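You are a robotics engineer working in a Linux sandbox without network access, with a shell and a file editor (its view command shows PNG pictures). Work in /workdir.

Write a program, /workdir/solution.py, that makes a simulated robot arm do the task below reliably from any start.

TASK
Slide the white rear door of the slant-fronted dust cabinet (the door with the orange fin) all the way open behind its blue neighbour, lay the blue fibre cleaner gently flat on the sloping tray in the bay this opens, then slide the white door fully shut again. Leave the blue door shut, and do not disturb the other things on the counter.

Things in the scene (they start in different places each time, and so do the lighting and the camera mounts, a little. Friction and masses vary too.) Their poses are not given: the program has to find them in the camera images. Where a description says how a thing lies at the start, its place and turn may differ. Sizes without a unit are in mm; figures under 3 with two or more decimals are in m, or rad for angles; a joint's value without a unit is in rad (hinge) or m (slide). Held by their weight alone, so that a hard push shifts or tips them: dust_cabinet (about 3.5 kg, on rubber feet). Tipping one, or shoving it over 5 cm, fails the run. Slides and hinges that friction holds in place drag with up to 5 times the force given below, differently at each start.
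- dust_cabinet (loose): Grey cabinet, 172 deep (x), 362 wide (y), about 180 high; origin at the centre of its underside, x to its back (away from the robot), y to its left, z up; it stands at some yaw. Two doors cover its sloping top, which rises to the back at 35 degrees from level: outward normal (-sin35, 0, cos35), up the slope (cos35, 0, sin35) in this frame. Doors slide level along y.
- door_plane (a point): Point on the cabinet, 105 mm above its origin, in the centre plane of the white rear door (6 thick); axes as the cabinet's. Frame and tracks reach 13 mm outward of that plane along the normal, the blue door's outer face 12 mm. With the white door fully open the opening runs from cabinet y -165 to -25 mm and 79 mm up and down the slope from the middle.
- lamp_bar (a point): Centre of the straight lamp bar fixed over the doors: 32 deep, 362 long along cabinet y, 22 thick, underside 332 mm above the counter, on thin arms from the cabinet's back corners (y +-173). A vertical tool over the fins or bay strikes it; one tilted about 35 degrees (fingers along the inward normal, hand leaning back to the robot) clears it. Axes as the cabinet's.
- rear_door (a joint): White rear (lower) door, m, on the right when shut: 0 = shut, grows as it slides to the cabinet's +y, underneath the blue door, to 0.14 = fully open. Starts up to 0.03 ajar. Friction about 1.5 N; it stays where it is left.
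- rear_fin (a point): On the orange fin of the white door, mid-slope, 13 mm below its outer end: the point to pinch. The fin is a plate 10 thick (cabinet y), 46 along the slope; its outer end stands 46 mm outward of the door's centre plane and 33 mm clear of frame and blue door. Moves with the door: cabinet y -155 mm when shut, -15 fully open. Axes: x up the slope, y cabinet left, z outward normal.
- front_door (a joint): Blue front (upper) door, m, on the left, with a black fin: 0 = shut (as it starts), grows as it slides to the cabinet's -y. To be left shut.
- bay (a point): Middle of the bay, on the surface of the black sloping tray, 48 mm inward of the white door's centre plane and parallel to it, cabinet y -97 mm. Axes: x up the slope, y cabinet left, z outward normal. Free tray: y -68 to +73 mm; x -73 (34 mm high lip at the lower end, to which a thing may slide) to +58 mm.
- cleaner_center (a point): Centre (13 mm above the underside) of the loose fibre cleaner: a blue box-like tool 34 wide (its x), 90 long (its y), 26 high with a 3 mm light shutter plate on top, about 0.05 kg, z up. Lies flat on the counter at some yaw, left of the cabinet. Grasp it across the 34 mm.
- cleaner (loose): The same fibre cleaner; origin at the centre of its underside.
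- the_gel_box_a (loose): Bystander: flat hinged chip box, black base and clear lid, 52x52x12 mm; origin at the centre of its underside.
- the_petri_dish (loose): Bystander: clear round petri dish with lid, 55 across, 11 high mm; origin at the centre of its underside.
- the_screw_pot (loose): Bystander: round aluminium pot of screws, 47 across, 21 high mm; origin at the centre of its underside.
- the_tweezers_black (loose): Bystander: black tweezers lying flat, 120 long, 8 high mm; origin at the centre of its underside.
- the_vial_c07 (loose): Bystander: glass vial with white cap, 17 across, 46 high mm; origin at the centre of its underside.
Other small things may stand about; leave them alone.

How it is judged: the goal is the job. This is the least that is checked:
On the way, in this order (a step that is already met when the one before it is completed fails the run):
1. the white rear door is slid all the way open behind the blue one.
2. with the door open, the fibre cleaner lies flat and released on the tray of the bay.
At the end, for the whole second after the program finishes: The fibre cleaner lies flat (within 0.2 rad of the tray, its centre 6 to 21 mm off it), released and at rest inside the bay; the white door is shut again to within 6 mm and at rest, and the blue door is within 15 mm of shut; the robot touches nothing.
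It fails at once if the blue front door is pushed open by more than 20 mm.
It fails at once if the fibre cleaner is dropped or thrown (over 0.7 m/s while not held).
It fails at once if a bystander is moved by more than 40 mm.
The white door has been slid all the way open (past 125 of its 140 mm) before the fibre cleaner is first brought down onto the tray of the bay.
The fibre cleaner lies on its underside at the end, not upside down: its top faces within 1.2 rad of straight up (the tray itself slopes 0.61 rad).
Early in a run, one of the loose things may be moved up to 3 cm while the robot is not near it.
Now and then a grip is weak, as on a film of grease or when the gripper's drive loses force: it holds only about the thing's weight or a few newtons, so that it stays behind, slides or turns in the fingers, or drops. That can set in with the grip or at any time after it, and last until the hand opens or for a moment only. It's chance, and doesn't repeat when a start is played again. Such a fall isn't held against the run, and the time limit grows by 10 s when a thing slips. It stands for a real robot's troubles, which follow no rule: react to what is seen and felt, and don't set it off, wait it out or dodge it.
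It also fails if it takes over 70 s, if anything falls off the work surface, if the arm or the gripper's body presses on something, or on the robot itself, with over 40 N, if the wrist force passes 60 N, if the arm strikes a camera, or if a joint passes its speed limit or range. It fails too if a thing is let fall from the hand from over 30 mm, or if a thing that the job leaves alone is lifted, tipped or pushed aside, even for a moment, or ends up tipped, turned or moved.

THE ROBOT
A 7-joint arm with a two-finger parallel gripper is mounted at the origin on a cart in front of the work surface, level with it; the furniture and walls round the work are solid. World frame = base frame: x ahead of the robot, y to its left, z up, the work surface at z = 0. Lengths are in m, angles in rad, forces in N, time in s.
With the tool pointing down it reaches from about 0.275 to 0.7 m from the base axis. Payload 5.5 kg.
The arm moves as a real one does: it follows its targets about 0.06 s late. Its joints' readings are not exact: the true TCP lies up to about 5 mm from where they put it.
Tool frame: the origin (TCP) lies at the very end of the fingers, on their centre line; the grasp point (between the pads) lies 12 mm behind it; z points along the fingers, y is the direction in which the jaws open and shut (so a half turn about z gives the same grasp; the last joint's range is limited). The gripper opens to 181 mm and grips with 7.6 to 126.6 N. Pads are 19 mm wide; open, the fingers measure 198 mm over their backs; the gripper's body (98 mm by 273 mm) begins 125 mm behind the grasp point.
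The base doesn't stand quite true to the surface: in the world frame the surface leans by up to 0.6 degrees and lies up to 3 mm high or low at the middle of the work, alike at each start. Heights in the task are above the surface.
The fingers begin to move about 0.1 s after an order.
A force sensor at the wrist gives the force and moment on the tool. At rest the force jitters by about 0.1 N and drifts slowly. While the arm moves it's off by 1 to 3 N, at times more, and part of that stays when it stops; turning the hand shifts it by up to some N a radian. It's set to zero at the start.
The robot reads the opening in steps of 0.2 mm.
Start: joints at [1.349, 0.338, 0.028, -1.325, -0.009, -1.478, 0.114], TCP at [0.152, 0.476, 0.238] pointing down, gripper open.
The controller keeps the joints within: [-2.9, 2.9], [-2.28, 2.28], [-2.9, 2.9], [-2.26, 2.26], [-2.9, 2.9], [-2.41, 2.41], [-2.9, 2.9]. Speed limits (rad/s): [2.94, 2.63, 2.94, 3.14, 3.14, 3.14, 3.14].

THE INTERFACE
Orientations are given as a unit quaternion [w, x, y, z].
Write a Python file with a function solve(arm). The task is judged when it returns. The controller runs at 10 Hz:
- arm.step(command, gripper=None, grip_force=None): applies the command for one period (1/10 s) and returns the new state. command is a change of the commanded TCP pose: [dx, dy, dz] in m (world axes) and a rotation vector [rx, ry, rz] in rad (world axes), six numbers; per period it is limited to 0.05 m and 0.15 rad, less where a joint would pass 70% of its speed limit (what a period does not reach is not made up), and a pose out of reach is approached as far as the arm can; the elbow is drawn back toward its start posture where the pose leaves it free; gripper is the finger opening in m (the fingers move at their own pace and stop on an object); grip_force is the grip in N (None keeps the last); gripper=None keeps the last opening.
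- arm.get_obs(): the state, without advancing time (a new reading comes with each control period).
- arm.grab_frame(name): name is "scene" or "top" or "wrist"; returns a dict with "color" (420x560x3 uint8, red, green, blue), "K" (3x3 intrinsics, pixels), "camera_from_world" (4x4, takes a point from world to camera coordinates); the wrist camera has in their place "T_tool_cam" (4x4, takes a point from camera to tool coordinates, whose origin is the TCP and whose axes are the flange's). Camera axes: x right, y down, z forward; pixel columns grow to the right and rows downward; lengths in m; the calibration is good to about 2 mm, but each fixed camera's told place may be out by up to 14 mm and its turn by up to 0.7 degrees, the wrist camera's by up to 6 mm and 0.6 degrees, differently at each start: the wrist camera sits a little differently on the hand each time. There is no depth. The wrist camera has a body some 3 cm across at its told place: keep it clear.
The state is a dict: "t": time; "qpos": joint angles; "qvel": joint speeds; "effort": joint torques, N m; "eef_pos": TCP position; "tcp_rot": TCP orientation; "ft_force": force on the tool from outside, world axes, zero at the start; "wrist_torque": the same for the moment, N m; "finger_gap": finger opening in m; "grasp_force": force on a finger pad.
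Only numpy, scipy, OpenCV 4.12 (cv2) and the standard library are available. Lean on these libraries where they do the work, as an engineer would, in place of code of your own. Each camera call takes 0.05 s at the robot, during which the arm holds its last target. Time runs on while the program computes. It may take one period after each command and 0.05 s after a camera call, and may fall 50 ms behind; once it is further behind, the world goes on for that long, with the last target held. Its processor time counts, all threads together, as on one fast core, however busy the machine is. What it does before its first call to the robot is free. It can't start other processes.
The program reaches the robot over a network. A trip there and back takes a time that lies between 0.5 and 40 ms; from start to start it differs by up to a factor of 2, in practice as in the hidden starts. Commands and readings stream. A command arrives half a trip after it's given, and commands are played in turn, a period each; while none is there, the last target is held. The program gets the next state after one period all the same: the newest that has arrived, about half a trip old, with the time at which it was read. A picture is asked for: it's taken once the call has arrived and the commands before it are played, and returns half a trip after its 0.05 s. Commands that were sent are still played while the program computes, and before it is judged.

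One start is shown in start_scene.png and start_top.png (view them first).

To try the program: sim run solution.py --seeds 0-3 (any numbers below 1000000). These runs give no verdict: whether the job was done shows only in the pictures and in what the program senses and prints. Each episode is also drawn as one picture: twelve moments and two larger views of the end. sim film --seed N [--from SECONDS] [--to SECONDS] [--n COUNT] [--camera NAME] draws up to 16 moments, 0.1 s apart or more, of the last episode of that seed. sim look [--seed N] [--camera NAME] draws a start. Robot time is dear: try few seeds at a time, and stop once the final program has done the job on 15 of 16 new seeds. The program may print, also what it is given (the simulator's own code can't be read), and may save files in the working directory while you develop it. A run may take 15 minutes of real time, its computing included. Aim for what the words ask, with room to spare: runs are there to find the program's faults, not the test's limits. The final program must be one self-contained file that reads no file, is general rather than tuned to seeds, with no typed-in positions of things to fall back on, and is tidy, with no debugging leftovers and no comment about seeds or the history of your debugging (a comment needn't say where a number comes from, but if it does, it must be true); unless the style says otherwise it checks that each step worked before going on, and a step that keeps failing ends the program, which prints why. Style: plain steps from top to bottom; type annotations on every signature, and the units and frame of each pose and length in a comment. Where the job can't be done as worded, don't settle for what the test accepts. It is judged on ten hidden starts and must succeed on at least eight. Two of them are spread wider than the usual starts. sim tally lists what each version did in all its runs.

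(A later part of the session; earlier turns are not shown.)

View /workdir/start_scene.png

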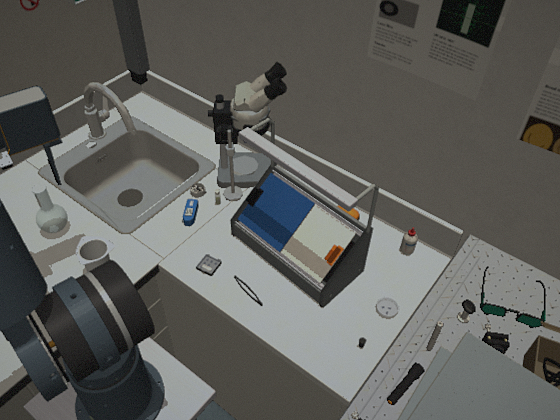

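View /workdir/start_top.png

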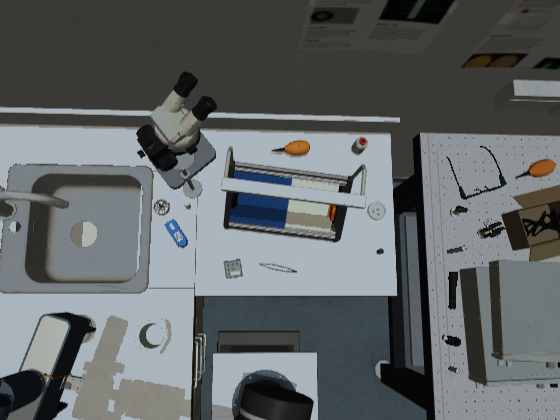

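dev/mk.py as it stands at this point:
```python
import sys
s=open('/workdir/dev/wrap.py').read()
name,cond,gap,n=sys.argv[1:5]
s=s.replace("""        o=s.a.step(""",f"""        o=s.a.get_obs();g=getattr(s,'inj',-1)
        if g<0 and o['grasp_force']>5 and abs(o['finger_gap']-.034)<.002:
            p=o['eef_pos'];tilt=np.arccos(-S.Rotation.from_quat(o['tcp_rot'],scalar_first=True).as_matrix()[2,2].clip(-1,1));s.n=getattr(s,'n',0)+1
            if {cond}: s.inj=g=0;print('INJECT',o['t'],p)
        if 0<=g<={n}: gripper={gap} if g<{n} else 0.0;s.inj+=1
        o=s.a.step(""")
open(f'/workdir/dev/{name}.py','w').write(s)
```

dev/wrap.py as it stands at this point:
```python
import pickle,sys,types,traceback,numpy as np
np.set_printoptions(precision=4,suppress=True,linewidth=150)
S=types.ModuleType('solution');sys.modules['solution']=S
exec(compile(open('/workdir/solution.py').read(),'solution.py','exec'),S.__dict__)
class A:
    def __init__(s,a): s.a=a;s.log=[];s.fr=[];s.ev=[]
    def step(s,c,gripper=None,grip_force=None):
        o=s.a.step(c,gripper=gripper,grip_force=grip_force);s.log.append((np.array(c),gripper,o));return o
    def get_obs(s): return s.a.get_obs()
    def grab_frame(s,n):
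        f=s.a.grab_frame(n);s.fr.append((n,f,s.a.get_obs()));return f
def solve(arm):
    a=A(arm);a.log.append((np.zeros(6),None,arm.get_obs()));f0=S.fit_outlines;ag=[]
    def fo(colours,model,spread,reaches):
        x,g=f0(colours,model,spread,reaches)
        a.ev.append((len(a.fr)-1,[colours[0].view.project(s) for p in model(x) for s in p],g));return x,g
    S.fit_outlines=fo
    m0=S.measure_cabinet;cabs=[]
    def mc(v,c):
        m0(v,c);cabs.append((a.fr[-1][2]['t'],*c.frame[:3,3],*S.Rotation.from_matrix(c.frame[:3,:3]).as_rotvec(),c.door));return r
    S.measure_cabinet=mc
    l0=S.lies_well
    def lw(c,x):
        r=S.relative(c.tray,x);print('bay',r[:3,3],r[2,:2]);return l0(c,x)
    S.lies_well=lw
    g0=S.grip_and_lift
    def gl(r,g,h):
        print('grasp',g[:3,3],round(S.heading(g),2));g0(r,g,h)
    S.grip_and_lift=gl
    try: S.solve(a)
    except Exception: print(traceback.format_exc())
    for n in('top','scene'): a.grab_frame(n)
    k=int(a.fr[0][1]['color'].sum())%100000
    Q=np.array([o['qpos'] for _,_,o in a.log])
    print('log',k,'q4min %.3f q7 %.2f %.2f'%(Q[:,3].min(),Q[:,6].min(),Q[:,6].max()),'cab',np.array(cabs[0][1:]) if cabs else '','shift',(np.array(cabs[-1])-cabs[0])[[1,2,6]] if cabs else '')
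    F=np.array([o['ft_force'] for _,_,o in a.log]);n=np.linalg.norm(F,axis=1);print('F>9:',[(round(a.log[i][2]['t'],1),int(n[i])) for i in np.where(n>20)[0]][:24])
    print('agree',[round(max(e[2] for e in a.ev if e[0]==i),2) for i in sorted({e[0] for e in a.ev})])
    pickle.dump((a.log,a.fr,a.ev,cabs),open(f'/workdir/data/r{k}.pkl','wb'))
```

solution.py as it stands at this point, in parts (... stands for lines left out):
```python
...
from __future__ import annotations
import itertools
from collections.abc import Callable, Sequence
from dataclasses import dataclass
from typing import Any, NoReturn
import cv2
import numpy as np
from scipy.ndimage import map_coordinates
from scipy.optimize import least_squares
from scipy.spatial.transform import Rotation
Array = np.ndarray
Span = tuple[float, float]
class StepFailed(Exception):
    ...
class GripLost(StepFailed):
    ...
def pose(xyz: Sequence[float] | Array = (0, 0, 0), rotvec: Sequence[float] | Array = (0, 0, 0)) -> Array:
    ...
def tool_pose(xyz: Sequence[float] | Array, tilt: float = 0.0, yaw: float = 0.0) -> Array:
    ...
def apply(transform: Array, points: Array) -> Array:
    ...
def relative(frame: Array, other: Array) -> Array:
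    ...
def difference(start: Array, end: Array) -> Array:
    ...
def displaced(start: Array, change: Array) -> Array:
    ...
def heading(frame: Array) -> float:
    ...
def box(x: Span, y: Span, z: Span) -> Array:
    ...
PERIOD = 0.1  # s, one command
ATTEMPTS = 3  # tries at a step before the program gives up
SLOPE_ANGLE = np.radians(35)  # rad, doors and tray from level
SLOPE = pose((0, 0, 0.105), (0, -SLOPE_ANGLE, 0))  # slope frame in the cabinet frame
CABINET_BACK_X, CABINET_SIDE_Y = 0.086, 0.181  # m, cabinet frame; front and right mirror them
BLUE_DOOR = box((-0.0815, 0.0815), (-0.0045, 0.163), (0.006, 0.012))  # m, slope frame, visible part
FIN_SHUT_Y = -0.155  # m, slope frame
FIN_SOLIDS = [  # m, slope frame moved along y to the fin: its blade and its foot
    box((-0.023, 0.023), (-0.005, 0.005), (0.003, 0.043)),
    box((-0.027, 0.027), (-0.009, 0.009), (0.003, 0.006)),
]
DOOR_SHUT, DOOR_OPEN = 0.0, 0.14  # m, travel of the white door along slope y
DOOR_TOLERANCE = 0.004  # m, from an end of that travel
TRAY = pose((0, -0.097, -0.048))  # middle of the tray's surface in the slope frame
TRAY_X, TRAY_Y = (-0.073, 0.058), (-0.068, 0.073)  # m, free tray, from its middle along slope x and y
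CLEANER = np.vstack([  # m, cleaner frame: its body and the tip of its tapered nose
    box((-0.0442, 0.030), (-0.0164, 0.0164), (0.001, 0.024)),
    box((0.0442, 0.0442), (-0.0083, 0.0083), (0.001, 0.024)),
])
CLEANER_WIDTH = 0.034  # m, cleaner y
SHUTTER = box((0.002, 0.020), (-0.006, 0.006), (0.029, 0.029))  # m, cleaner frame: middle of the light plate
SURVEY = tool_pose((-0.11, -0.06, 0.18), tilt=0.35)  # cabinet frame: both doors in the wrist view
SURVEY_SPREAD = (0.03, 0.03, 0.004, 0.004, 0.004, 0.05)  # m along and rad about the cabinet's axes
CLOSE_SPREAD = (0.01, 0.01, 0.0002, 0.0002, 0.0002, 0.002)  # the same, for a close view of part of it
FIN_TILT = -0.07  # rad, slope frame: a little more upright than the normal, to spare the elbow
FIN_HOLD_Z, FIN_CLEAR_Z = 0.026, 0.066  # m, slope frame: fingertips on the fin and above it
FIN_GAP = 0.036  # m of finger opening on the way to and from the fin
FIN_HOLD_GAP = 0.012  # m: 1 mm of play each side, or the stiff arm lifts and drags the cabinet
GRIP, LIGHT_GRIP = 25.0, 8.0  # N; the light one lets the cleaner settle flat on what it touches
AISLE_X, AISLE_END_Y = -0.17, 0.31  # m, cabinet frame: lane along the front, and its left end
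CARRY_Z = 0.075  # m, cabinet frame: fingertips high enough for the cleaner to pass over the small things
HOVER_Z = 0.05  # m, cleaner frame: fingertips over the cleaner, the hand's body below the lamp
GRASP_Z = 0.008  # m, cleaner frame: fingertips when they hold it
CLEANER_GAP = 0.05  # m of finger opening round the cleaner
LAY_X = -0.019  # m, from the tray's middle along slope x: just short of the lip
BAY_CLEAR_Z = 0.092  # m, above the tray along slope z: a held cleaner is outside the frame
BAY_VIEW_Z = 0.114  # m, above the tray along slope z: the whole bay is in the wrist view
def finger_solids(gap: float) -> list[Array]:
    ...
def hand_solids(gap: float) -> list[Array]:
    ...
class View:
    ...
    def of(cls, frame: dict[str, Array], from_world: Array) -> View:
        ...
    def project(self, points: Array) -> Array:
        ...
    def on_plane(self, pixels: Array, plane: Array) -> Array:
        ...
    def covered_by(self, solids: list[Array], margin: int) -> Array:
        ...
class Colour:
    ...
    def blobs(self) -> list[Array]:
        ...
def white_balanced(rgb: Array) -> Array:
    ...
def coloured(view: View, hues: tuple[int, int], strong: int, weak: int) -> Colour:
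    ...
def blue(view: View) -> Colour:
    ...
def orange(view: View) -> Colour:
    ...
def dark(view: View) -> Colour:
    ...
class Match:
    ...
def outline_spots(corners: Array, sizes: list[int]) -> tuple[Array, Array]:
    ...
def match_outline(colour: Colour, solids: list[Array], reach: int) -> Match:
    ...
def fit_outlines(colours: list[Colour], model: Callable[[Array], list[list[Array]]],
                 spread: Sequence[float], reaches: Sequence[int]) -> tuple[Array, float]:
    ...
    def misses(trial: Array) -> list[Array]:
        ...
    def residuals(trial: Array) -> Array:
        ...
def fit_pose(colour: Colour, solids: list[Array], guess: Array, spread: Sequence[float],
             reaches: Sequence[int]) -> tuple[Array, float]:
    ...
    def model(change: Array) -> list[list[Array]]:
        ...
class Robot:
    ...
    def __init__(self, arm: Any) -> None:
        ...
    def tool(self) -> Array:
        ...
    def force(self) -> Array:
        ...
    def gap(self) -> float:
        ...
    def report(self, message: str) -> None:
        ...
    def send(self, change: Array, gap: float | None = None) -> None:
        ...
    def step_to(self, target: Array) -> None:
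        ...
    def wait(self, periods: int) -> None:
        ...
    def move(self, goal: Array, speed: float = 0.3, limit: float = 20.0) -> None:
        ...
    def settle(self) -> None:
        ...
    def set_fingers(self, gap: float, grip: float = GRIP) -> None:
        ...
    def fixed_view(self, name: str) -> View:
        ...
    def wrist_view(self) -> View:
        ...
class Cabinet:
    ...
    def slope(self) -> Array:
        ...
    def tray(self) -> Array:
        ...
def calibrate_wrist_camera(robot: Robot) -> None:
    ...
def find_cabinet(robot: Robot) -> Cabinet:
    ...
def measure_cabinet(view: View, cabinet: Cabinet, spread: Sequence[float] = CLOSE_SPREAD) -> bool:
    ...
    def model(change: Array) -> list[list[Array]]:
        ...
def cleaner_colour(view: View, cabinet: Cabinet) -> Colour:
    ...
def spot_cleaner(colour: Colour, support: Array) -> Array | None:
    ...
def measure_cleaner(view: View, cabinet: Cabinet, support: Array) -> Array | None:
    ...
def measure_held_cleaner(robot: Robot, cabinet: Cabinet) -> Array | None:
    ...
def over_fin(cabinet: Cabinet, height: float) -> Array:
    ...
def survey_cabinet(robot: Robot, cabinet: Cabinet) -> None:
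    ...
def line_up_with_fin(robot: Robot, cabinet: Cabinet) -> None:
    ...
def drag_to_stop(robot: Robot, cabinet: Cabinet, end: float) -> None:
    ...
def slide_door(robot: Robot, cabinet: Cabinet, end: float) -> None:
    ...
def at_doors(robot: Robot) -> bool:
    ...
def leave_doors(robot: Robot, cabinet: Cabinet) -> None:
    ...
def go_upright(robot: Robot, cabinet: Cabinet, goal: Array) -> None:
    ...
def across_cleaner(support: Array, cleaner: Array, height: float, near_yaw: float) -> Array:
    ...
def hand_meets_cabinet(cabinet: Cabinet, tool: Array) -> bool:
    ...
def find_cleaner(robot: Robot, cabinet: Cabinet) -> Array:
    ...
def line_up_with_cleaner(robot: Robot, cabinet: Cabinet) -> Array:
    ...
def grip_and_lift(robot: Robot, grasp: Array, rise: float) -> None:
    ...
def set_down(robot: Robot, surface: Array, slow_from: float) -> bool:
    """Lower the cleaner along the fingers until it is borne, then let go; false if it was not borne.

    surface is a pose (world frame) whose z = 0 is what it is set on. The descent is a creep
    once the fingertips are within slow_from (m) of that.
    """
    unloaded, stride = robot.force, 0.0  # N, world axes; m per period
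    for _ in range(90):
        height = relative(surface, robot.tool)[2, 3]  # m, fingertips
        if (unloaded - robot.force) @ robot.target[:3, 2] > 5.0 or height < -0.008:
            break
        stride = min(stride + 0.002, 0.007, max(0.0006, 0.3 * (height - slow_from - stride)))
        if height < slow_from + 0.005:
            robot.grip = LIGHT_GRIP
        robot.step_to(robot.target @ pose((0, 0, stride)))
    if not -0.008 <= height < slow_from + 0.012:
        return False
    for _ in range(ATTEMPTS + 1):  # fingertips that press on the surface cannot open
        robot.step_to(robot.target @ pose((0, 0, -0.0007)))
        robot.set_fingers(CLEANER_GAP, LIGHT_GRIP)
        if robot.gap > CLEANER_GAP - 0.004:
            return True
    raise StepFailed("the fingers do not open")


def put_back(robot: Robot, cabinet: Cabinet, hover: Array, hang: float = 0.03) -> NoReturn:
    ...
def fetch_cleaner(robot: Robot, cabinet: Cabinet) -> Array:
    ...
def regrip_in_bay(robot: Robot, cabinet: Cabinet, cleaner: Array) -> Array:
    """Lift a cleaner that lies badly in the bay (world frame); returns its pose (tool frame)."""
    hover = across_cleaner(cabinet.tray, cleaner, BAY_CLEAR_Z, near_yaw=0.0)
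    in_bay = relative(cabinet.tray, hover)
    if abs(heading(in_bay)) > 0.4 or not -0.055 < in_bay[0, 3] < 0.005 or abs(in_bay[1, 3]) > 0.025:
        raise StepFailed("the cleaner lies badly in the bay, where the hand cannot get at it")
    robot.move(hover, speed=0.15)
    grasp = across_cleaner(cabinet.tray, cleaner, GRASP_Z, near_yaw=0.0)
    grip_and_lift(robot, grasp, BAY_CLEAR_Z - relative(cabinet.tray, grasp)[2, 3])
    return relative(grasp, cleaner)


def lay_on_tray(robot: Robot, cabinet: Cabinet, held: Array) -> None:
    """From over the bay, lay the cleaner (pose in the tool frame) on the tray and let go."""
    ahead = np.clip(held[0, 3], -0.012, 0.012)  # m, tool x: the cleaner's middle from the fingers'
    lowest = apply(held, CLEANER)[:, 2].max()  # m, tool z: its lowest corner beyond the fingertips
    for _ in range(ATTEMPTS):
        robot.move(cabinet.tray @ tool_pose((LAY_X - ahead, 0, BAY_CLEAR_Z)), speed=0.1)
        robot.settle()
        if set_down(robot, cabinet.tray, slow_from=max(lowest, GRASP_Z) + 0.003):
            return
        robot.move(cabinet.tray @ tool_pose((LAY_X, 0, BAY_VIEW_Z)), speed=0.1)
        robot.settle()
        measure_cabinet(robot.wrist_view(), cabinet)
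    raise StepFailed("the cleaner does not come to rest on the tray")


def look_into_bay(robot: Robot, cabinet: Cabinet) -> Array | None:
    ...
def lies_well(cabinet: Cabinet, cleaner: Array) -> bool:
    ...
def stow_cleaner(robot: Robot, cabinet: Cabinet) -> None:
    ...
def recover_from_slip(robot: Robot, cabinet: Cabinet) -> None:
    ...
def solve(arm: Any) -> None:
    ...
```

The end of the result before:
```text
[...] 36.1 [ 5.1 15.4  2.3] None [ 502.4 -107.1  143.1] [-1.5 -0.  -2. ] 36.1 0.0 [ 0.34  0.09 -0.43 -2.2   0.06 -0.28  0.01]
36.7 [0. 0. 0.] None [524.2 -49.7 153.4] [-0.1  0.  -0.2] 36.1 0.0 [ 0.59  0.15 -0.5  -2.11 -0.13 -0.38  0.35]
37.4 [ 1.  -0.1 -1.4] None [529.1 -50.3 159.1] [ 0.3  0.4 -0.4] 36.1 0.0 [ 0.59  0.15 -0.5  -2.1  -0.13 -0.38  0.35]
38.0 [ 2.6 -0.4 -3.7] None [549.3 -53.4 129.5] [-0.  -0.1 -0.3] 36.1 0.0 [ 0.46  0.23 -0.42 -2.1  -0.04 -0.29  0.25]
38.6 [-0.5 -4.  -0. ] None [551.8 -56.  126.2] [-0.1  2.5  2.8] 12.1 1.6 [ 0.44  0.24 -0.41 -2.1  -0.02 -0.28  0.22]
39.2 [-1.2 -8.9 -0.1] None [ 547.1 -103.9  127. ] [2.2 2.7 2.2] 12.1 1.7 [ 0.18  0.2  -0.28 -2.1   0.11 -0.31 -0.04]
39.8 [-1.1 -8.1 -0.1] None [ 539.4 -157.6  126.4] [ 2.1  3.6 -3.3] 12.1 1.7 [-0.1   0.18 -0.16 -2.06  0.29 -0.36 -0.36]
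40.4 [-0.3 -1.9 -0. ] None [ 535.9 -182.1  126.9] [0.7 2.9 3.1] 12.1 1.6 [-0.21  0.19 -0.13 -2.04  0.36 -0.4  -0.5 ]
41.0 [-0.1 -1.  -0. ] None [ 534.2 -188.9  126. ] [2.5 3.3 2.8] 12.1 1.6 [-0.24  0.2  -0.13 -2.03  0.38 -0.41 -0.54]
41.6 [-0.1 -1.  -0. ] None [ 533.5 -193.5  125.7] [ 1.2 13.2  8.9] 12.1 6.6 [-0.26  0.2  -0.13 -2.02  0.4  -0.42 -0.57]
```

```bash
cd /workdir; python3 - <<'E'
s=open('solution.py').read()
def rep(a,b):
    global s
    assert s.count(a)==1,a
    s=s.replace(a,b)
i=s.index("    hover = across_cleaner(cabinet.tray");j=s.index("def lay_on_tray")
s=s[:i]+'''    grasp = relative(cabinet.tray, across_cleaner(cabinet.tray, cleaner, GRASP_Z / 2, near_yaw=0.0))  # tray frame
    if abs(heading(grasp)) > 0.4 or not -0.07 < grasp[0, 3] < 0.005 or abs(grasp[1, 3]) > 0.025:
        raise StepFailed("the cleaner lies badly in the bay, where the hand cannot get at it")
    off_lip = max(TRAY_X[0] + 0.018 - grasp[0, 3], 0.0)  # m along the cleaner: keeps the pads off the lip
    rise = BAY_CLEAR_Z - grasp[2, 3]  # m
    grasp = cabinet.tray @ grasp @ pose((off_lip, 0, 0))  # world frame
    robot.move(grasp @ pose((0, 0, -rise)), speed=0.15)
    grip_and_lift(robot, grasp, rise)
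    return relative(grasp, cleaner)


'''+s[j:]
rep("np.clip(held[0, 3], -0.012, 0.012)","np.clip(held[0, 3], -0.015, 0.015)")
open('solution.py','w').write(s)
s=open('dev/wrap.py').read()
s=s[:s.index('def solve')]+'''def solve(arm):
    a=A(arm);r=S.Robot(a);c=S.Cabinet(S.pose((.545,-.01,0),(0,0,-.22)),.14);tp=S.tool_pose
    for n,T,v in [('survey',c.frame@S.SURVEY,.4),('fin',S.over_fin(c,.066),.2),('finin',S.over_fin(c,.026),.08),('fin',S.over_fin(c,.066),.12),('leave',c.frame@tp((-.17,-.015,.12)),.3),('end',c.frame@tp((-.17,.31,.075)),.3),('aisle',c.frame@tp((-.17,-.097,.075)),.3),('edge',c.frame@tp((-.115,-.097,.115),.3),.3),('clear',c.tray@tp((-.019,0,.092)),.15),('in',c.tray@tp((-.019,0,.04)),.07),('view',c.tray@tp((-.019,0,.114)),.15),('fin',S.over_fin(c,.066),.2)]:
        k=len(a.log)
        try: r.move(T,v);r.wait(2);e=S.difference(r.tool,T);r.settle()
        except S.StepFailed as x: print(x);continue
        print(n,len(a.log)-k,e.round(3),'F',max(np.linalg.norm(o['ft_force']) for _,_,o in a.log[k:]).round(1),r.state['qpos'].round(2))
'''
open('dev/reach.py','w').write(s)
E
sim run dev/reach.py --seeds 13; sim run dev/ic.py --seeds 17
```

```text
seed 13: ran (20.51 s)
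  peaks (forces smoothed over 0.04 s; joint_speed as a share of its limit): {'wrist_N': 2.71, 'joint_speed': 0.72}
  printed:
    survey 28 [ 0.002  0.002  0.001  0.001 -0.002  0.004] F 2.4 [ 0.85 -0.01 -0.62 -2.03 -0.21 -0.81  0.57]
    fin 12 [-0.002 -0.002 -0.002 -0.002  0.004 -0.001] F 1.9 [ 0.9   0.13 -0.6  -2.18 -0.49 -0.42  0.94]
    finin 13 [ 0.002 -0.001  0.002  0.    -0.004 -0.001] F 1.5 [ 0.78  0.26 -0.57 -2.18 -0.38 -0.28  0.83]
    fin 11 [-0.    -0.002 -0.001 -0.002  0.002 -0.002] F 1.5 [ 0.96  0.15 -0.67 -2.17 -0.44 -0.41  0.91]
    leave 12 [-0.002  0.002 -0.     0.004  0.001  0.002] F 2.8 [ 0.47  0.25 -0.35 -1.84  0.1  -1.07  0.31]
    end 22 [ 0.     0.    -0.     0.001  0.     0.   ] F 1.5 [ 0.75  0.58 -0.03 -1.43  0.01 -1.13  0.94]
    aisle 26 [ 0.     0.001 -0.001  0.002  0.001  0.001] F 1.8 [ 0.18  0.26 -0.25 -1.97  0.08 -0.92  0.1 ]
    edge 9 [ 0.001 -0.003 -0.001 -0.004  0.004 -0.003] F 2.5 [ 0.33  0.06 -0.32 -2.15 -0.09 -0.65  0.3 ]
    clear 17 [ 0.003  0.002  0.001  0.001 -0.014  0.003] F 2.9 [ 0.92  0.27 -0.87 -2.25  0.07 -0.14  0.28]
    in 17 [ 0.    -0.001  0.001 -0.    -0.004 -0.001] F 1.2 [ 0.5   0.31 -0.53 -2.25  0.27 -0.03 -0.01]
    view 13 [ 0.    -0.001 -0.    -0.002 -0.002 -0.001] F 1.9 [ 1.15  0.31 -1.09 -2.2   0.27 -0.22  0.13]
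    fin 12 [-0.001 -0.001  0.     0.003 -0.004 -0.   ] F 2.3 [ 1.2   0.42 -1.04 -2.02  0.26 -0.43  0.3 ]
seed 13 drawn, picture: /workdir/pics/film_35_13.png
1 run
seed 17: ran (53.73 s)
  peaks (forces smoothed over 0.04 s; joint_speed as a share of its limit): {'wrist_N': 25.67, 'joint_speed': 0.41}
  printed:
    10.8 s: the white door is 139.8 mm open
    grasp [0.4332 0.1646 0.006 ] -0.22
    INJECT 21.8917 [ 0.5873 -0.1567  0.1262]
    22.5 s: the cleaner slipped out of the fingers
    bay [-0.0633  0.0053  0.0273] [0.4698 0.0326]
    grasp [ 0.6003 -0.151   0.0595] 0.08
    bay [-0.0392 -0.0009  0.0205] [0.3777 0.0272]
    grasp [ 0.6176 -0.1548  0.063 ] 0.11
    bay [-0.0271 -0.0013  0.004 ] [-0.0006  0.0046]
    44.5 s: the cleaner lies flat on the tray
    52.3 s: the white door is -1.1 mm open
    52.3 s: done
    log 25704 q4min -1.987 q7 -1.26 0.80 cab [ 0.6256 -0.0551  0.0007  0.0022 -0.0016  0.1203  0.012 ] shift [-0.0018 -0.0007  0.0031]
    F>9: [(30.6, 23), (30.7, 24), (42.5, 26), (42.6, 26), (42.7, 23), (42.8, 26), (42.9, 25), (43.0, 25)]
    agree [0.72, 0.92, 0.86, 0.92, 0.92, 1.0, 0.88, 1.0, 1.0, 0.95, 0.97, 0.92, 1.0, 0.98, 0.99, 0.88, 1.0]
seed 17 drawn, picture: /workdir/pics/film_36_17.png
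1 run
```

```bash
cd /workdir; sed -i 's/pose((0, 0, -0.0007))/pose((0, 0, -0.001))/' solution.py; awk 'length>116{print FILENAME": "FNR": "length}' solution.py; wc -l solution.py; sed -n '78,135p;300,700p' solution.py
```

```bash
cd /workdir; sed -n '700,900p' solution.py
```

```text
876 solution.py


def box(x: Span, y: Span, z: Span) -> Array:
    """Corners of a box, in the unit and frame of its spans."""
    return np.array(list(itertools.product(x, y, z)), float)


# ---------------------------------------------------------------- shapes and settings

PERIOD = 0.1  # s, one command
ATTEMPTS = 3  # tries at a step before the program gives up

SLOPE_ANGLE = np.radians(35)  # rad, doors and tray from level
SLOPE = pose((0, 0, 0.105), (0, -SLOPE_ANGLE, 0))  # slope frame in the cabinet frame
CABINET_BACK_X, CABINET_SIDE_Y = 0.086, 0.181  # m, cabinet frame; front and right mirror them
BLUE_DOOR = box((-0.0815, 0.0815), (-0.0045, 0.163), (0.006, 0.012))  # m, slope frame, visible part
FIN_SHUT_Y = -0.155  # m, slope frame
FIN_SOLIDS = [  # m, slope frame moved along y to the fin: its blade and its foot
    box((-0.023, 0.023), (-0.005, 0.005), (0.003, 0.043)),
    box((-0.027, 0.027), (-0.009, 0.009), (0.003, 0.006)),
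]
DOOR_SHUT, DOOR_OPEN = 0.0, 0.14  # m, travel of the white door along slope y
DOOR_TOLERANCE = 0.004  # m, from an end of that travel
TRAY = pose((0, -0.097, -0.048))  # middle of the tray's surface in the slope frame
TRAY_X, TRAY_Y = (-0.073, 0.058), (-0.068, 0.073)  # m, free tray, from its middle along slope x and y
CLEANER = np.vstack([  # m, cleaner frame: its body and the tip of its tapered nose
    box((-0.0442, 0.030), (-0.0164, 0.0164), (0.001, 0.024)),
    box((0.0442, 0.0442), (-0.0083, 0.0083), (0.001, 0.024)),
])
CLEANER_WIDTH = 0.034  # m, cleaner y
SHUTTER = box((0.002, 0.020), (-0.006, 0.006), (0.029, 0.029))  # m, cleaner frame: middle of the light plate

SURVEY = tool_pose((-0.11, -0.06, 0.18), tilt=0.35)  # cabinet frame: both doors in the wrist view
SURVEY_SPREAD = (0.03, 0.03, 0.004, 0.004, 0.004, 0.05)  # m along and rad about the cabinet's axes
CLOSE_SPREAD = (0.01, 0.01, 0.0002, 0.0002, 0.0002, 0.002)  # the same, for a close view of part of it
FIN_TILT = -0.07  # rad, slope frame: a little more upright than the normal, to spare the elbow
FIN_HOLD_Z, FIN_CLEAR_Z = 0.026, 0.066  # m, slope frame: fingertips on the fin and above it
FIN_GAP = 0.036  # m of finger opening on the way to and from the fin
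FIN_HOLD_GAP = 0.012  # m: 1 mm of play each side, or the stiff arm lifts and drags the cabinet
GRIP, LIGHT_GRIP = 25.0, 8.0  # N; the light one lets the cleaner settle flat on what it touches
AISLE_X, AISLE_END_Y = -0.17, 0.31  # m, cabinet frame: lane along the front, and its left end
CARRY_Z = 0.075  # m, cabinet frame: fingertips high enough for the cleaner to pass over the small things
HOVER_Z = 0.05  # m, cleaner frame: fingertips over the cleaner, the hand's body below the lamp
GRASP_Z = 0.008  # m, cleaner frame: fingertips when they hold it
CLEANER_GAP = 0.05  # m of finger opening round the cleaner
LAY_X = -0.019  # m, from the tray's middle along slope x: just short of the lip
BAY_CLEAR_Z = 0.092  # m, above the tray along slope z: a held cleaner is outside the frame
BAY_VIEW_Z = 0.114  # m, above the tray along slope z: the whole bay is in the wrist view


def finger_solids(gap: float) -> list[Array]:
    """The last 50 mm of each finger (m, tool frame) at a finger opening (m)."""
    finger = np.vstack([box((-0.009, 0.009), (0, 0.008), (0, 0)),
                        box((-0.009, 0.009), (0, 0.011), (-0.05, -0.05))])
    return [(finger + (0, gap / 2, 0)) * (1, side, 1) for side in (1, -1)]


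def hand_solids(gap: float) -> list[Array]:
    """Pose (world frame) and agreement of rigid solids (m, own frame), starting from a guess.

    spread is the guess's uncertainty along (m) and about (rad) its own three axes.
    """
    def model(change: Array) -> list[list[Array]]:
        placed = guess @ pose(change[:3], change[3:])
        return [[apply(placed, solid) for solid in solids]]

    change, agreement = fit_outlines([colour], model, spread, reaches)
    return guess @ pose(change[:3], change[3:]), agreement


# ---------------------------------------------------------------- the robot


class Robot:
    """The arm, its gripper and its cameras. All poses are in the world frame."""

    def __init__(self, arm: Any) -> None:
        self.arm = arm
        self.state = arm.get_obs()
        self.target = self.tool  # last commanded tool pose
        self.camera_mount = np.eye(4)  # tool frame: from the wrist camera's told place to its true one
        self.grip = GRIP  # N, sent with every command
        self.carrying = False

    @property
    def tool(self) -> Array:
        """Measured tool pose."""
        turn = Rotation.from_quat(self.state["tcp_rot"], scalar_first=True)
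        return pose(self.state["eef_pos"], turn.as_rotvec())

    @property
    def force(self) -> Array:
        """Outside force on the tool (N, world axes)."""
        return np.array(self.state["ft_force"])

    @property
    def gap(self) -> float:
        """Finger opening (m)."""
        return float(self.state["finger_gap"])

    def report(self, message: str) -> None:
        """Print a message with the time."""
        print(f"{self.state['t']:.1f} s: {message}")

    def send(self, change: Array, gap: float | None = None) -> None:
        """Play a change of pose (m and rad, world axes) and an opening (m); watch what is carried."""
        self.state = self.arm.step(change, gripper=gap, grip_force=self.grip)
        if self.carrying and self.gap < CLEANER_WIDTH / 2:
            self.carrying = False
            raise GripLost("the cleaner slipped out of the fingers")

    def step_to(self, target: Array) -> None:
        """Command a nearby tool pose for one period."""
        change, self.target = difference(self.target, target), target
        self.send(change)

    def wait(self, periods: int) -> None:
        """Hold the target for some periods."""
        for _ in range(periods):
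            self.send(np.zeros(6))

    def move(self, goal: Array, speed: float = 0.3, limit: float = 20.0) -> None:
        """Go straight to a tool pose at up to speed (m/s); back off if the force grows by limit (N)."""
        start, allowed = self.target, np.linalg.norm(self.force) + limit
        change = difference(start, goal)
        duration = 1.5 * max(np.linalg.norm(change[:3]) / speed, np.linalg.norm(change[3:]) / 1.4, 0.25)
        phase = np.linspace(0, 1, int(np.ceil(duration / PERIOD)) + 1)
        path = [displaced(start, change * share) for share in 3 * phase ** 2 - 2 * phase ** 3]
        for index in range(1, len(path)):
            self.step_to(path[index])
            if np.linalg.norm(self.force) > allowed:
                for earlier in path[index - 1::-1][:5]:
                    self.step_to(earlier)
                raise StepFailed("the hand met something in its way")

    def settle(self) -> None:
        """Let the arm come to rest, and make up what it fell short of its target."""
        self.wait(3)
        for _ in range(4):
            error = difference(self.tool, self.target)
            if np.linalg.norm(error[:3]) < 0.003 and np.linalg.norm(error[3:]) < 0.01:
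                return
            self.send(0.8 * error)
            self.wait(3)
        raise StepFailed("the arm cannot reach the pose it needs")

    def set_fingers(self, gap: float, grip: float = GRIP) -> None:
        """Order a finger opening (m) and grip (N), and wait until the fingers stop."""
        self.carrying, self.grip = False, grip
        self.send(np.zeros(6), gap)
        self.wait(1)
        for _ in range(15):
            before = self.gap
            self.wait(1)
            if abs(self.gap - before) < 0.0005 or abs(self.gap - gap) < 0.002:
                return

    def fixed_view(self, name: str) -> View:
        """A picture from the scene or the top camera."""
        frame = self.arm.grab_frame(name)
        return View.of(frame, frame["camera_from_world"])

    def wrist_view(self) -> View:
        """A picture from the wrist camera, with the hand masked out."""
        frame = self.arm.grab_frame("wrist")
        self.state = self.arm.get_obs()
        camera = self.tool @ self.camera_mount @ frame["T_tool_cam"]
        view = View.of(frame, np.linalg.inv(camera))
        view.clear = ~view.covered_by([apply(self.tool, solid) for solid in hand_solids(self.gap)], margin=3)
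        return view


# ---------------------------------------------------------------- finding things


@dataclass
class Cabinet:
    """What is known of the cabinet; every look at it renews this."""

    frame: Array  # cabinet frame in the world frame
    door: float = DOOR_SHUT  # m, how far the white door is open

    @property
    def slope(self) -> Array:
        """Slope frame in the world frame."""
        return self.frame @ SLOPE

    @property
    def tray(self) -> Array:
        """Middle of the tray's surface, with the slope's axes, in the world frame."""
        return self.slope @ TRAY


def calibrate_wrist_camera(robot: Robot) -> None:
    """Find how the wrist camera sits on the hand from where it sees the fingers."""
    for _ in range(ATTEMPTS):
        view = robot.wrist_view()
        view.clear[:] = True
        fingers, agreement = fit_pose(dark(view), finger_solids(robot.gap), robot.tool,
                                      (0.003, 0.003, 0.003, 0.005, 0.005, 0.005), (12, 6, 3, 3))
        if agreement > 0.5:
            robot.camera_mount = relative(fingers, robot.tool)
            return
        robot.move(pose((0.03, -0.03, 0)) @ robot.target)  # m, world axes: to another background
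        robot.settle()
    raise StepFailed("the wrist camera cannot make out the fingers")


def find_cabinet(robot: Robot) -> Cabinet:
    """Place the cabinet to a few centimetres from its blue door in the fixed cameras."""
    door = apply(SLOPE, BLUE_DOOR)  # m, cabinet frame
    middle = door.mean(axis=0)
    places = []  # x, y (m) and yaw (rad) in the world frame, one per camera
    for name in ("scene", "top"):
        colour = blue(robot.fixed_view(name))
        bridge = np.ones((19, 1), np.uint8)  # pixels: spans the lamp bar or its shadow across the door
        colour.mask = cv2.morphologyEx(colour.mask.astype(np.uint8), cv2.MORPH_CLOSE, bridge) > 0
        for blob in colour.blobs()[:3]:
            spot = colour.view.on_plane(np.array([cv2.minAreaRect(blob)[0]]), pose((0, 0, middle[2])))[0]
            fits = [fit_pose(colour, [door], pose(spot, (0, 0, yaw)) @ pose(middle * (-1, -1, 0)),
                             (0.03, 0.03, 0.001, 0.001, 0.001, 0.3), (12, 6, 3)) for yaw in (-0.25, 0.25)]
            frame, agreement = max(fits, key=lambda fit: fit[1])
            if agreement > 0.5:
                places.append((*frame[:2, 3], heading(frame)))
                break
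    if not places:
        raise StepFailed("neither fixed camera shows the cabinet's blue door")
    x, y, yaw = np.mean(places, axis=0)
    return Cabinet(pose((x, y, 0), (0, 0, yaw)))


def measure_cabinet(view: View, cabinet: Cabinet, spread: Sequence[float] = CLOSE_SPREAD) -> bool:
    """Renew the cabinet's pose, known to a spread, and the white door's travel; false if not seen."""
    door_colour, fin_colour = blue(view), orange(view)
    guess, _ = fit_pose(door_colour, [apply(SLOPE, BLUE_DOOR)], cabinet.frame,
                        (*spread[:2], 1e-4, 1e-4, 1e-4, spread[5]), (40, 16, 6))
    halfway_up_fin = guess @ SLOPE @ pose((0, FIN_SHUT_Y, 0.02))
    spots = [view.on_plane(np.array([cv2.minAreaRect(blob)[0]]), halfway_up_fin)[0] for blob in fin_colour.blobs()]
    travels = [y for x, y, _ in spots if abs(x) < 0.03 and DOOR_SHUT - 0.02 < y < DOOR_OPEN + 0.02]
    if not travels:
        return False

    def model(change: Array) -> list[list[Array]]:
        slope = guess @ pose(change[:3], change[3:6]) @ SLOPE
        fin = slope @ pose((0, FIN_SHUT_Y + travels[0] + change[6], 0))
        return [[apply(slope, BLUE_DOOR)], [apply(fin, solid) for solid in FIN_SOLIDS]]

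    change, agreement = fit_outlines([door_colour, fin_colour], model, (*spread, 0.01), (8, 4, 3))
    if agreement < 0.5:
        return False
    cabinet.frame = guess @ pose(change[:3], change[3:6])
    cabinet.door = float(travels[0] + change[6])
    return True


def cleaner_colour(view: View, cabinet: Cabinet) -> Colour:
    """The blue in a view that is not the blue door."""
    colour = blue(view)
    door = view.covered_by([apply(cabinet.slope, BLUE_DOOR)], margin=10)
    colour.mask &= ~door
    return colour


def spot_cleaner(colour: Colour, support: Array) -> Array | None:
    """Rough pose (world frame) of a cleaner-sized patch on z = 0 of a support (world frame)."""
    for blob in colour.blobs():
        outline = colour.view.on_plane(blob, support @ pose((0, 0, 0.02)))[:, :2].astype(np.float32)
        centre, sides, degrees = cv2.minAreaRect(outline)
        yaw = np.radians(degrees if sides[0] > sides[1] else degrees + 90)
        spot = support @ pose((*centre, 0), (0, 0, yaw))
        if 0.015 < min(sides) < 0.065 and 0.05 < max(sides) < 0.12 and np.hypot(*spot[:2, 3]) < 0.8:
            return spot
    return None


def measure_cleaner(view: View, cabinet: Cabinet, support: Array) -> Array | None:
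    """Pose (world frame) of the cleaner on a support (world frame), flat or with one end propped up."""
    colour = cleaner_colour(view, cabinet)
    spot = spot_cleaner(colour, support)
    if spot is None:
        return None
    fits = []
    for pitch, yaw in itertools.product((0.0, -0.35, 0.35), (0, np.pi)):
        guess = spot @ pose((0, 0, 0.045 * abs(pitch)), (0, 0, yaw)) @ pose(rotvec=(0, pitch, 0))
        spread = (0.02, 0.02, 0.004, 0.02, 0.1, 0.2) if pitch else (0.02, 0.02, 0.002, 0.005, 0.01, 0.2)
        fits.append(fit_pose(colour, [CLEANER], guess, spread, (14, 6, 3, 3)))
        if fits[-1][1] > 0.92:
            break
    cleaner, agreement = max(fits, key=lambda fit: fit[1])
    if agreement < 0.6:
        return None
    plates = [view.covered_by([apply(cleaner, SHUTTER * (end, 1, 1))], margin=0) for end in (1, -1)]
    if all(colour.mask[plate].mean() > 0.6 for plate in plates):
        raise StepFailed("the cleaner does not lie on its underside")
    return cleaner


def measure_held_cleaner(robot: Robot, cabinet: Cabinet) -> Array | None:
    """Pose (tool frame) of the cleaner between the fingers; None if it no longer sits squarely."""
    colour = cleaner_colour(robot.wrist_view(), cabinet)
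    fits = [fit_pose(colour, [CLEANER], robot.tool @ np.linalg.inv(tool_pose((0, 0, GRASP_Z), yaw=yaw)),
                     (0.01, 0.002, 0.004, 0.005, 0.1, 0.01), (20, 8, 3, 3)) for yaw in (0, np.pi)]
    cleaner, agreement = max(fits, key=lambda fit: fit[1])
    held = relative(robot.tool, cleaner)
    square = agreement > 0.6 and abs(held[0, 3]) < 0.012 and held[2, 3] < 0.018 and abs(held[2, 0]) < 0.3
    return held if square else None


# ---------------------------------------------------------------- the door


def over_fin(cabinet: Cabinet, height: float) -> Array:
    """Tool pose (world frame) in line with the fin, fingertips at a height (m, slope z)."""
    return cabinet.slope @ tool_pose((0, FIN_SHUT_Y + cabinet.door, height), FIN_TILT)


def survey_cabinet(robot: Robot, cabinet: Cabinet) -> None:
    """Measure the cabinet from in front of the lamp, again if it was not where it was thought to be."""
    robot.send(np.zeros(6), FIN_GAP)
    for _ in range(ATTEMPTS + 1):
        robot.move(cabinet.frame @ SURVEY, speed=0.4)
        robot.settle()
        seen = measure_cabinet(robot.wrist_view(), cabinet, SURVEY_SPREAD)
        if not seen:
            cabinet.frame = cabinet.frame @ pose((-0.02, 0, 0))  # m: from further back the lamp hides less
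        elif np.linalg.norm(difference(robot.target, cabinet.frame @ SURVEY)[:3]) < 0.02:
            return
    raise StepFailed("the wrist camera cannot make out the blue door and the orange fin")


def line_up_with_fin(robot: Robot, cabinet: Cabinet) -> None:
    """Bring the open fingers just above the fin, and see that they are."""
    for _ in range(ATTEMPTS):
        robot.send(np.zeros(6), FIN_GAP)
        robot.move(over_fin(cabinet, FIN_CLEAR_Z), speed=0.2)
        robot.settle()
        seen = measure_cabinet(robot.wrist_view(), cabinet)
        if seen and np.linalg.norm(difference(robot.target, over_fin(cabinet, FIN_CLEAR_Z))[:3]) < 0.008:
            return
        survey_cabinet(robot, cabinet)
    raise StepFailed("the fingers cannot be lined up with the fin")


def drag_to_stop(robot: Robot, cabinet: Cabinet, end: float) -> None:
    """Drag the door by its fin toward an end of its travel (m) until its stop is felt."""
    sign = np.sign(end - cabinet.door)
    along = sign * cabinet.slope[:3, 1]  # world axes
    stride = 0.0  # m per period
    for _ in range(60):
        distance = sign * (FIN_SHUT_Y + end - relative(cabinet.slope, robot.tool)[1, 3])  # m to the stop
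        drag = -robot.force @ along  # N; the door's own friction stays under 8
        if distance < -0.009 or drag > (18.0 if distance > 0.008 else 11.0):
            break
        stride = min(stride + 0.002, 0.009, max(0.001, 0.25 * (distance - stride - 0.001)))
        robot.step_to(pose(along * stride) @ robot.target)
    robot.step_to(pose(along * -0.001) @ robot.target)


def slide_door(robot: Robot, cabinet: Cabinet, end: float) -> None:
    """Take the fin between the fingers and slide the white door to an end of its travel (m).

    The travel is read against the blue door's edge, so it also shows that door to be still shut.
    """
    for _ in range(ATTEMPTS):
        line_up_with_fin(robot, cabinet)
        lead = pose(cabinet.slope[:3, 1] * 0.001 * np.sign(end - cabinet.door))  # m: never close against the stop
        robot.move(lead @ over_fin(cabinet, FIN_HOLD_Z), speed=0.08, limit=8.0)
        robot.set_fingers(FIN_HOLD_GAP)
        drag_to_stop(robot, cabinet, end)
        robot.set_fingers(FIN_GAP)
        robot.move(pose(cabinet.slope[:3, 2] * (FIN_CLEAR_Z - FIN_HOLD_Z)) @ robot.target, speed=0.12)
        robot.wait(3)
        if not measure_cabinet(robot.wrist_view(), cabinet):
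            survey_cabinet(robot, cabinet)
        robot.report(f"the white door is {cabinet.door * 1000:.1f} mm open")
        if abs(cabinet.door - end) < DOOR_TOLERANCE:
            return
    raise StepFailed(f"the white door stays {abs(cabinet.door - end) * 1000:.0f} mm from its stop")


# ---------------------------------------------------------------- the cleaner


def at_doors(robot: Robot) -> bool:
    """Whether the hand is tilted for work at the doors, rather than upright over the counter."""
    return bool(robot.target[2, 2] > -np.cos(0.15))


def leave_doors(robot: Robot, cabinet: Cabinet) -> None:
    """Draw the hand back from over the doors and stand it upright in front of the lamp."""
    y = relative(cabinet.frame, robot.target)[1, 3]  # m, cabinet frame
    robot.move(cabinet.frame @ tool_pose((AISLE_X, y, 0.12)))


def go_upright(robot: Robot, cabinet: Cabinet, goal: Array) -> None:
    """Go between upright tool poses (world frame), turning the long hand only where it clears the lamp."""
    here, there = relative(cabinet.frame, robot.target), relative(cabinet.frame, goal)
    y = max(here[1, 3], there[1, 3])  # m, cabinet frame, as is the place to turn
    place = (AISLE_X, AISLE_END_Y, CARRY_Z) if y > CABINET_SIDE_Y else (AISLE_X - 0.025, y, CARRY_Z)
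    robot.move(cabinet.frame @ tool_pose(place, yaw=heading(here)), speed=0.35)
    robot.move(cabinet.frame @ tool_pose(place, yaw=heading(there)))
    robot.move(goal)


def across_cleaner(support: Array, cleaner: Array, height: float, near_yaw: float) -> Array:
    """Tool pose square to a support, jaws across the cleaner, at a height (m) above its underside.

    Poses are in the world frame. Of the two such grasps it is the one nearer near_yaw (rad, support frame).
    """
    lying = relative(support, cleaner)
    yaw = near_yaw + (heading(lying) - near_yaw + np.pi / 2) % np.pi - np.pi / 2
    return support @ tool_pose(lying[:3, 3] + (0, 0, height), yaw=yaw)


def hand_meets_cabinet(cabinet: Cabinet, tool: Array) -> bool:
    """Whether the open fingers or the underside of the hand, at a tool pose (world frame), are in the cabinet."""
    underside = list(itertools.product(np.linspace(-0.025, 0.025, 5), np.linspace(-0.137, 0.137, 40), [-0.137]))
    hand = apply(relative(cabinet.frame, tool), np.vstack([underside, *finger_solids(CLEANER_GAP)]))
    x, y, z = apply(np.linalg.inv(SLOPE), hand).T  # m, slope frame
    over_body = (abs(hand[:, 0]) < CABINET_BACK_X + 0.003) & (abs(y) < CABINET_SIDE_Y + 0.003)
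    over_fins = (abs(x) < 0.025) & ((abs(y + FIN_SHUT_Y) < 0.008) | (abs(y - FIN_SHUT_Y - cabinet.door) < 0.008))
    return bool((over_body & (z < np.where(over_fins, 0.05, 0.016))).any())


def find_cleaner(robot: Robot, cabinet: Cabinet) -> Array:
    """Rough pose (world frame) of the cleaner on the counter."""
    for lookout_y in (None, 0.25, -0.05):  # m, cabinet frame; first from where the hand is
        if lookout_y is not None:
            go_upright(robot, cabinet, cabinet.frame @ tool_pose((-0.23, lookout_y, 0.2)))
        robot.wait(2)
        for name in ("top", "wrist", "scene"):
            view = robot.wrist_view() if name == "wrist" else robot.fixed_view(name)
            cleaner = spot_cleaner(cleaner_colour(view, cabinet), cabinet.frame)
            if cleaner is None:
                continue
            x, y = abs(relative(cabinet.frame, cleaner)[:2, 3])  # m, cabinet frame
            if x > CABINET_BACK_X or y > CABINET_SIDE_Y:
                return cleaner
    raise StepFailed("no camera shows the cleaner on the counter")


def line_up_with_cleaner(robot: Robot, cabinet: Cabinet) -> Array:
    """Bring the open fingers just above the cleaner on the counter; returns its pose (world frame)."""
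    cleaner = find_cleaner(robot, cabinet)
    beside = relative(cabinet.frame, cleaner)[1, 3] > CABINET_SIDE_Y
    near_yaw = 1.07 if beside else 0.0  # rad, cabinet frame: beside the cabinet, keep the camera away from it
    hover = across_cleaner(cabinet.frame, cleaner, HOVER_Z, near_yaw)
    if np.linalg.norm(difference(robot.target, hover)[:2]) > 0.05:
        go_upright(robot, cabinet, hover @ pose((-0.02, 0, 0)))  # m, tool frame: back a little, to see all of it
    for _ in range(ATTEMPTS + 1):
        robot.settle()
        seen = measure_cleaner(robot.wrist_view(), cabinet, cabinet.frame)
        if seen is None:
            robot.move(robot.target @ pose((-0.025, 0, 0)))
            continue
        hover = across_cleaner(cabinet.frame, seen, HOVER_Z, heading(relative(cabinet.frame, robot.target)))
        error = difference(robot.target, hover)
        if np.linalg.norm(error[:2]) < 0.006 and abs(error[5]) < 0.1:
            return seen
```

```text
            return seen
        robot.move(hover, speed=0.15, limit=10.0)
    raise StepFailed("the wrist camera cannot make out the cleaner on the counter")


def grip_and_lift(robot: Robot, grasp: Array, rise: float) -> None:
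    """Close the fingers on the cleaner at a tool pose (world frame) and lift it by rise (m, tool -z)."""
    robot.move(grasp, speed=0.07, limit=6.0)
    robot.settle()
    robot.set_fingers(0.0, LIGHT_GRIP)
    gripped = abs(robot.gap - CLEANER_WIDTH) < 0.004
    if not gripped:
        robot.set_fingers(CLEANER_GAP)
    robot.carrying = gripped
    robot.move(grasp @ pose((0, 0, -rise)), speed=0.12)
    robot.grip = GRIP
    robot.wait(2)
    if not gripped:
        raise GripLost("the fingers did not close across the cleaner")


def set_down(robot: Robot, surface: Array, slow_from: float) -> bool:
    """Lower the cleaner along the fingers until it is borne, then let go; false if it was not borne.

    surface is a pose (world frame) whose z = 0 is what it is set on. The descent is a creep
    once the fingertips are within slow_from (m) of that.
    """
    unloaded, stride = robot.force, 0.0  # N, world axes; m per period
    for _ in range(90):
        height = relative(surface, robot.tool)[2, 3]  # m, fingertips
        if (unloaded - robot.force) @ robot.target[:3, 2] > 5.0 or height < -0.008:
            break
        stride = min(stride + 0.002, 0.007, max(0.0006, 0.3 * (height - slow_from - stride)))
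        if height < slow_from + 0.005:
            robot.grip = LIGHT_GRIP
        robot.step_to(robot.target @ pose((0, 0, stride)))
    if not -0.008 <= height < slow_from + 0.012:
        return False
    for _ in range(ATTEMPTS + 1):  # fingertips that press on the surface cannot open
        robot.step_to(robot.target @ pose((0, 0, -0.001)))
        robot.set_fingers(CLEANER_GAP, LIGHT_GRIP)
        if robot.gap > CLEANER_GAP - 0.004:
            return True
    raise StepFailed("the fingers do not open")


def put_back(robot: Robot, cabinet: Cabinet, hover: Array, hang: float = 0.03) -> NoReturn:
    """Return a badly held cleaner to the counter under a tool pose (world frame), to start afresh.

    hang is how far (m) it may reach below the fingertips.
    """
    if at_doors(robot):
        leave_doors(robot, cabinet)
    if np.linalg.norm(difference(robot.target, hover)[:3]) > 0.01:
        go_upright(robot, cabinet, hover)
    robot.settle()
    if not set_down(robot, cabinet.frame, slow_from=hang + 0.003):
        raise StepFailed("the badly held cleaner cannot be set down")
    robot.move(hover, speed=0.12)
    raise GripLost("the cleaner was badly held and has been set down again")


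def fetch_cleaner(robot: Robot, cabinet: Cabinet) -> Array:
    """Pick the cleaner off the counter and hold it over the bay; returns its pose (tool frame)."""
    if at_doors(robot):
        leave_doors(robot, cabinet)
    cleaner = line_up_with_cleaner(robot, cabinet)
    yaw = heading(relative(cabinet.frame, robot.target))  # rad, cabinet frame
    grasp = across_cleaner(cabinet.frame, cleaner, GRASP_Z, yaw)
    if hand_meets_cabinet(cabinet, grasp):
        raise StepFailed("the cleaner lies too close to the cabinet for the hand")
    grip_and_lift(robot, grasp, HOVER_Z - GRASP_Z)
    hover = robot.target
    if measure_held_cleaner(robot, cabinet) is None:
        put_back(robot, cabinet, hover)
    if robot.state["grasp_force"] < GRIP / 2:
        put_back(robot, cabinet, hover, hang=0.018)
    go_upright(robot, cabinet, cabinet.frame @ tool_pose((AISLE_X, TRAY[1, 3], CARRY_Z)))
    if measure_held_cleaner(robot, cabinet) is None:
        put_back(robot, cabinet, hover)
    robot.move(cabinet.frame @ tool_pose((-0.115, TRAY[1, 3], 0.115), tilt=0.3))  # over the front edge
    robot.move(cabinet.tray @ tool_pose((LAY_X, 0, BAY_CLEAR_Z)), speed=0.15)
    held = measure_held_cleaner(robot, cabinet)
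    if held is None:
        put_back(robot, cabinet, hover)
    return held


def regrip_in_bay(robot: Robot, cabinet: Cabinet, cleaner: Array) -> Array:
    """Lift a cleaner that lies badly in the bay (world frame); returns its pose (tool frame)."""
    grasp = relative(cabinet.tray, across_cleaner(cabinet.tray, cleaner, GRASP_Z / 2, near_yaw=0.0))  # tray frame
    if abs(heading(grasp)) > 0.4 or not -0.07 < grasp[0, 3] < 0.005 or abs(grasp[1, 3]) > 0.025:
        raise StepFailed("the cleaner lies badly in the bay, where the hand cannot get at it")
    off_lip = max(TRAY_X[0] + 0.018 - grasp[0, 3], 0.0)  # m along the cleaner: keeps the pads off the lip
    rise = BAY_CLEAR_Z - grasp[2, 3]  # m
    grasp = cabinet.tray @ grasp @ pose((off_lip, 0, 0))  # world frame
    robot.move(grasp @ pose((0, 0, -rise)), speed=0.15)
    grip_and_lift(robot, grasp, rise)
    return relative(grasp, cleaner)


def lay_on_tray(robot: Robot, cabinet: Cabinet, held: Array) -> None:
    """From over the bay, lay the cleaner (pose in the tool frame) on the tray and let go."""
    ahead = np.clip(held[0, 3], -0.015, 0.015)  # m, tool x: the cleaner's middle from the fingers'
    lowest = apply(held, CLEANER)[:, 2].max()  # m, tool z: its lowest corner beyond the fingertips
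    for _ in range(ATTEMPTS):
        robot.move(cabinet.tray @ tool_pose((LAY_X - ahead, 0, BAY_CLEAR_Z)), speed=0.1)
        robot.settle()
        if set_down(robot, cabinet.tray, slow_from=max(lowest, GRASP_Z) + 0.003):
            return
        robot.move(cabinet.tray @ tool_pose((LAY_X, 0, BAY_VIEW_Z)), speed=0.1)
        robot.settle()
        measure_cabinet(robot.wrist_view(), cabinet)
    raise StepFailed("the cleaner does not come to rest on the tray")


def look_into_bay(robot: Robot, cabinet: Cabinet) -> Array | None:
    """Draw the fingers out of the bay; returns the cleaner's pose (world frame) if it is in there."""
    robot.move(cabinet.tray @ tool_pose((LAY_X, 0, BAY_VIEW_Z)), speed=0.15)
    robot.settle()
    cleaner = measure_cleaner(robot.wrist_view(), cabinet, cabinet.tray)
    if cleaner is None or np.abs(relative(cabinet.tray, cleaner)[:2, 3]).max() > 0.075:
        return None
    return cleaner


def lies_well(cabinet: Cabinet, cleaner: Array) -> bool:
    """Whether the cleaner (world frame) is flat on the free part of the tray."""
    lying = relative(cabinet.tray, cleaner)
    corners = apply(lying, CLEANER)  # m, from the tray's middle
    low, high = np.transpose([TRAY_X, TRAY_Y]) + [[-0.007], [0.007]]  # m, widened by the camera's error
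    inside = (corners[:, :2] > low).all() and (corners[:, :2] < high).all()
    return bool(inside and lying[2, 2] > np.cos(0.2) and abs(lying[2, 3]) < 0.009)


def stow_cleaner(robot: Robot, cabinet: Cabinet) -> None:
    """Bring the cleaner to lie flat on the tray, picking it up again if it slips."""
    in_bay = None  # cleaner in the world frame, once it has been seen in the bay
    for _ in range(ATTEMPTS + 1):
        try:
            robot.send(np.zeros(6), CLEANER_GAP)
            held = fetch_cleaner(robot, cabinet) if in_bay is None else regrip_in_bay(robot, cabinet, in_bay)
            lay_on_tray(robot, cabinet, held)
        except GripLost as reason:
            robot.report(str(reason))
            recover_from_slip(robot, cabinet)
        in_bay = look_into_bay(robot, cabinet) if at_doors(robot) else None
        if in_bay is not None and lies_well(cabinet, in_bay):
            robot.report("the cleaner lies flat on the tray")
            return
    raise StepFailed("the cleaner could not be brought to lie on the tray")


def recover_from_slip(robot: Robot, cabinet: Cabinet) -> None:
    """Lift the empty fingers clear of a cleaner that may lie just under them, and open them."""
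    support, clear = (cabinet.tray, BAY_CLEAR_Z) if at_doors(robot) else (cabinet.frame, HOVER_Z)
    rise = max(clear - relative(support, robot.target)[2, 3], 0.0)  # m along the support's z
    robot.move(pose(support[:3, 2] * rise) @ robot.target, speed=0.12)
    robot.set_fingers(CLEANER_GAP)


# ---------------------------------------------------------------- the job


def solve(arm: Any) -> None:
    """Do the job; a step that keeps failing ends it, and the reason is printed."""
    robot = Robot(arm)
    try:
        calibrate_wrist_camera(robot)
        cabinet = find_cabinet(robot)
        survey_cabinet(robot, cabinet)
        slide_door(robot, cabinet, DOOR_OPEN)
        stow_cleaner(robot, cabinet)
        slide_door(robot, cabinet, DOOR_SHUT)
        robot.report("done")
    except StepFailed as reason:
        robot.report(f"stopped: {reason}")
```

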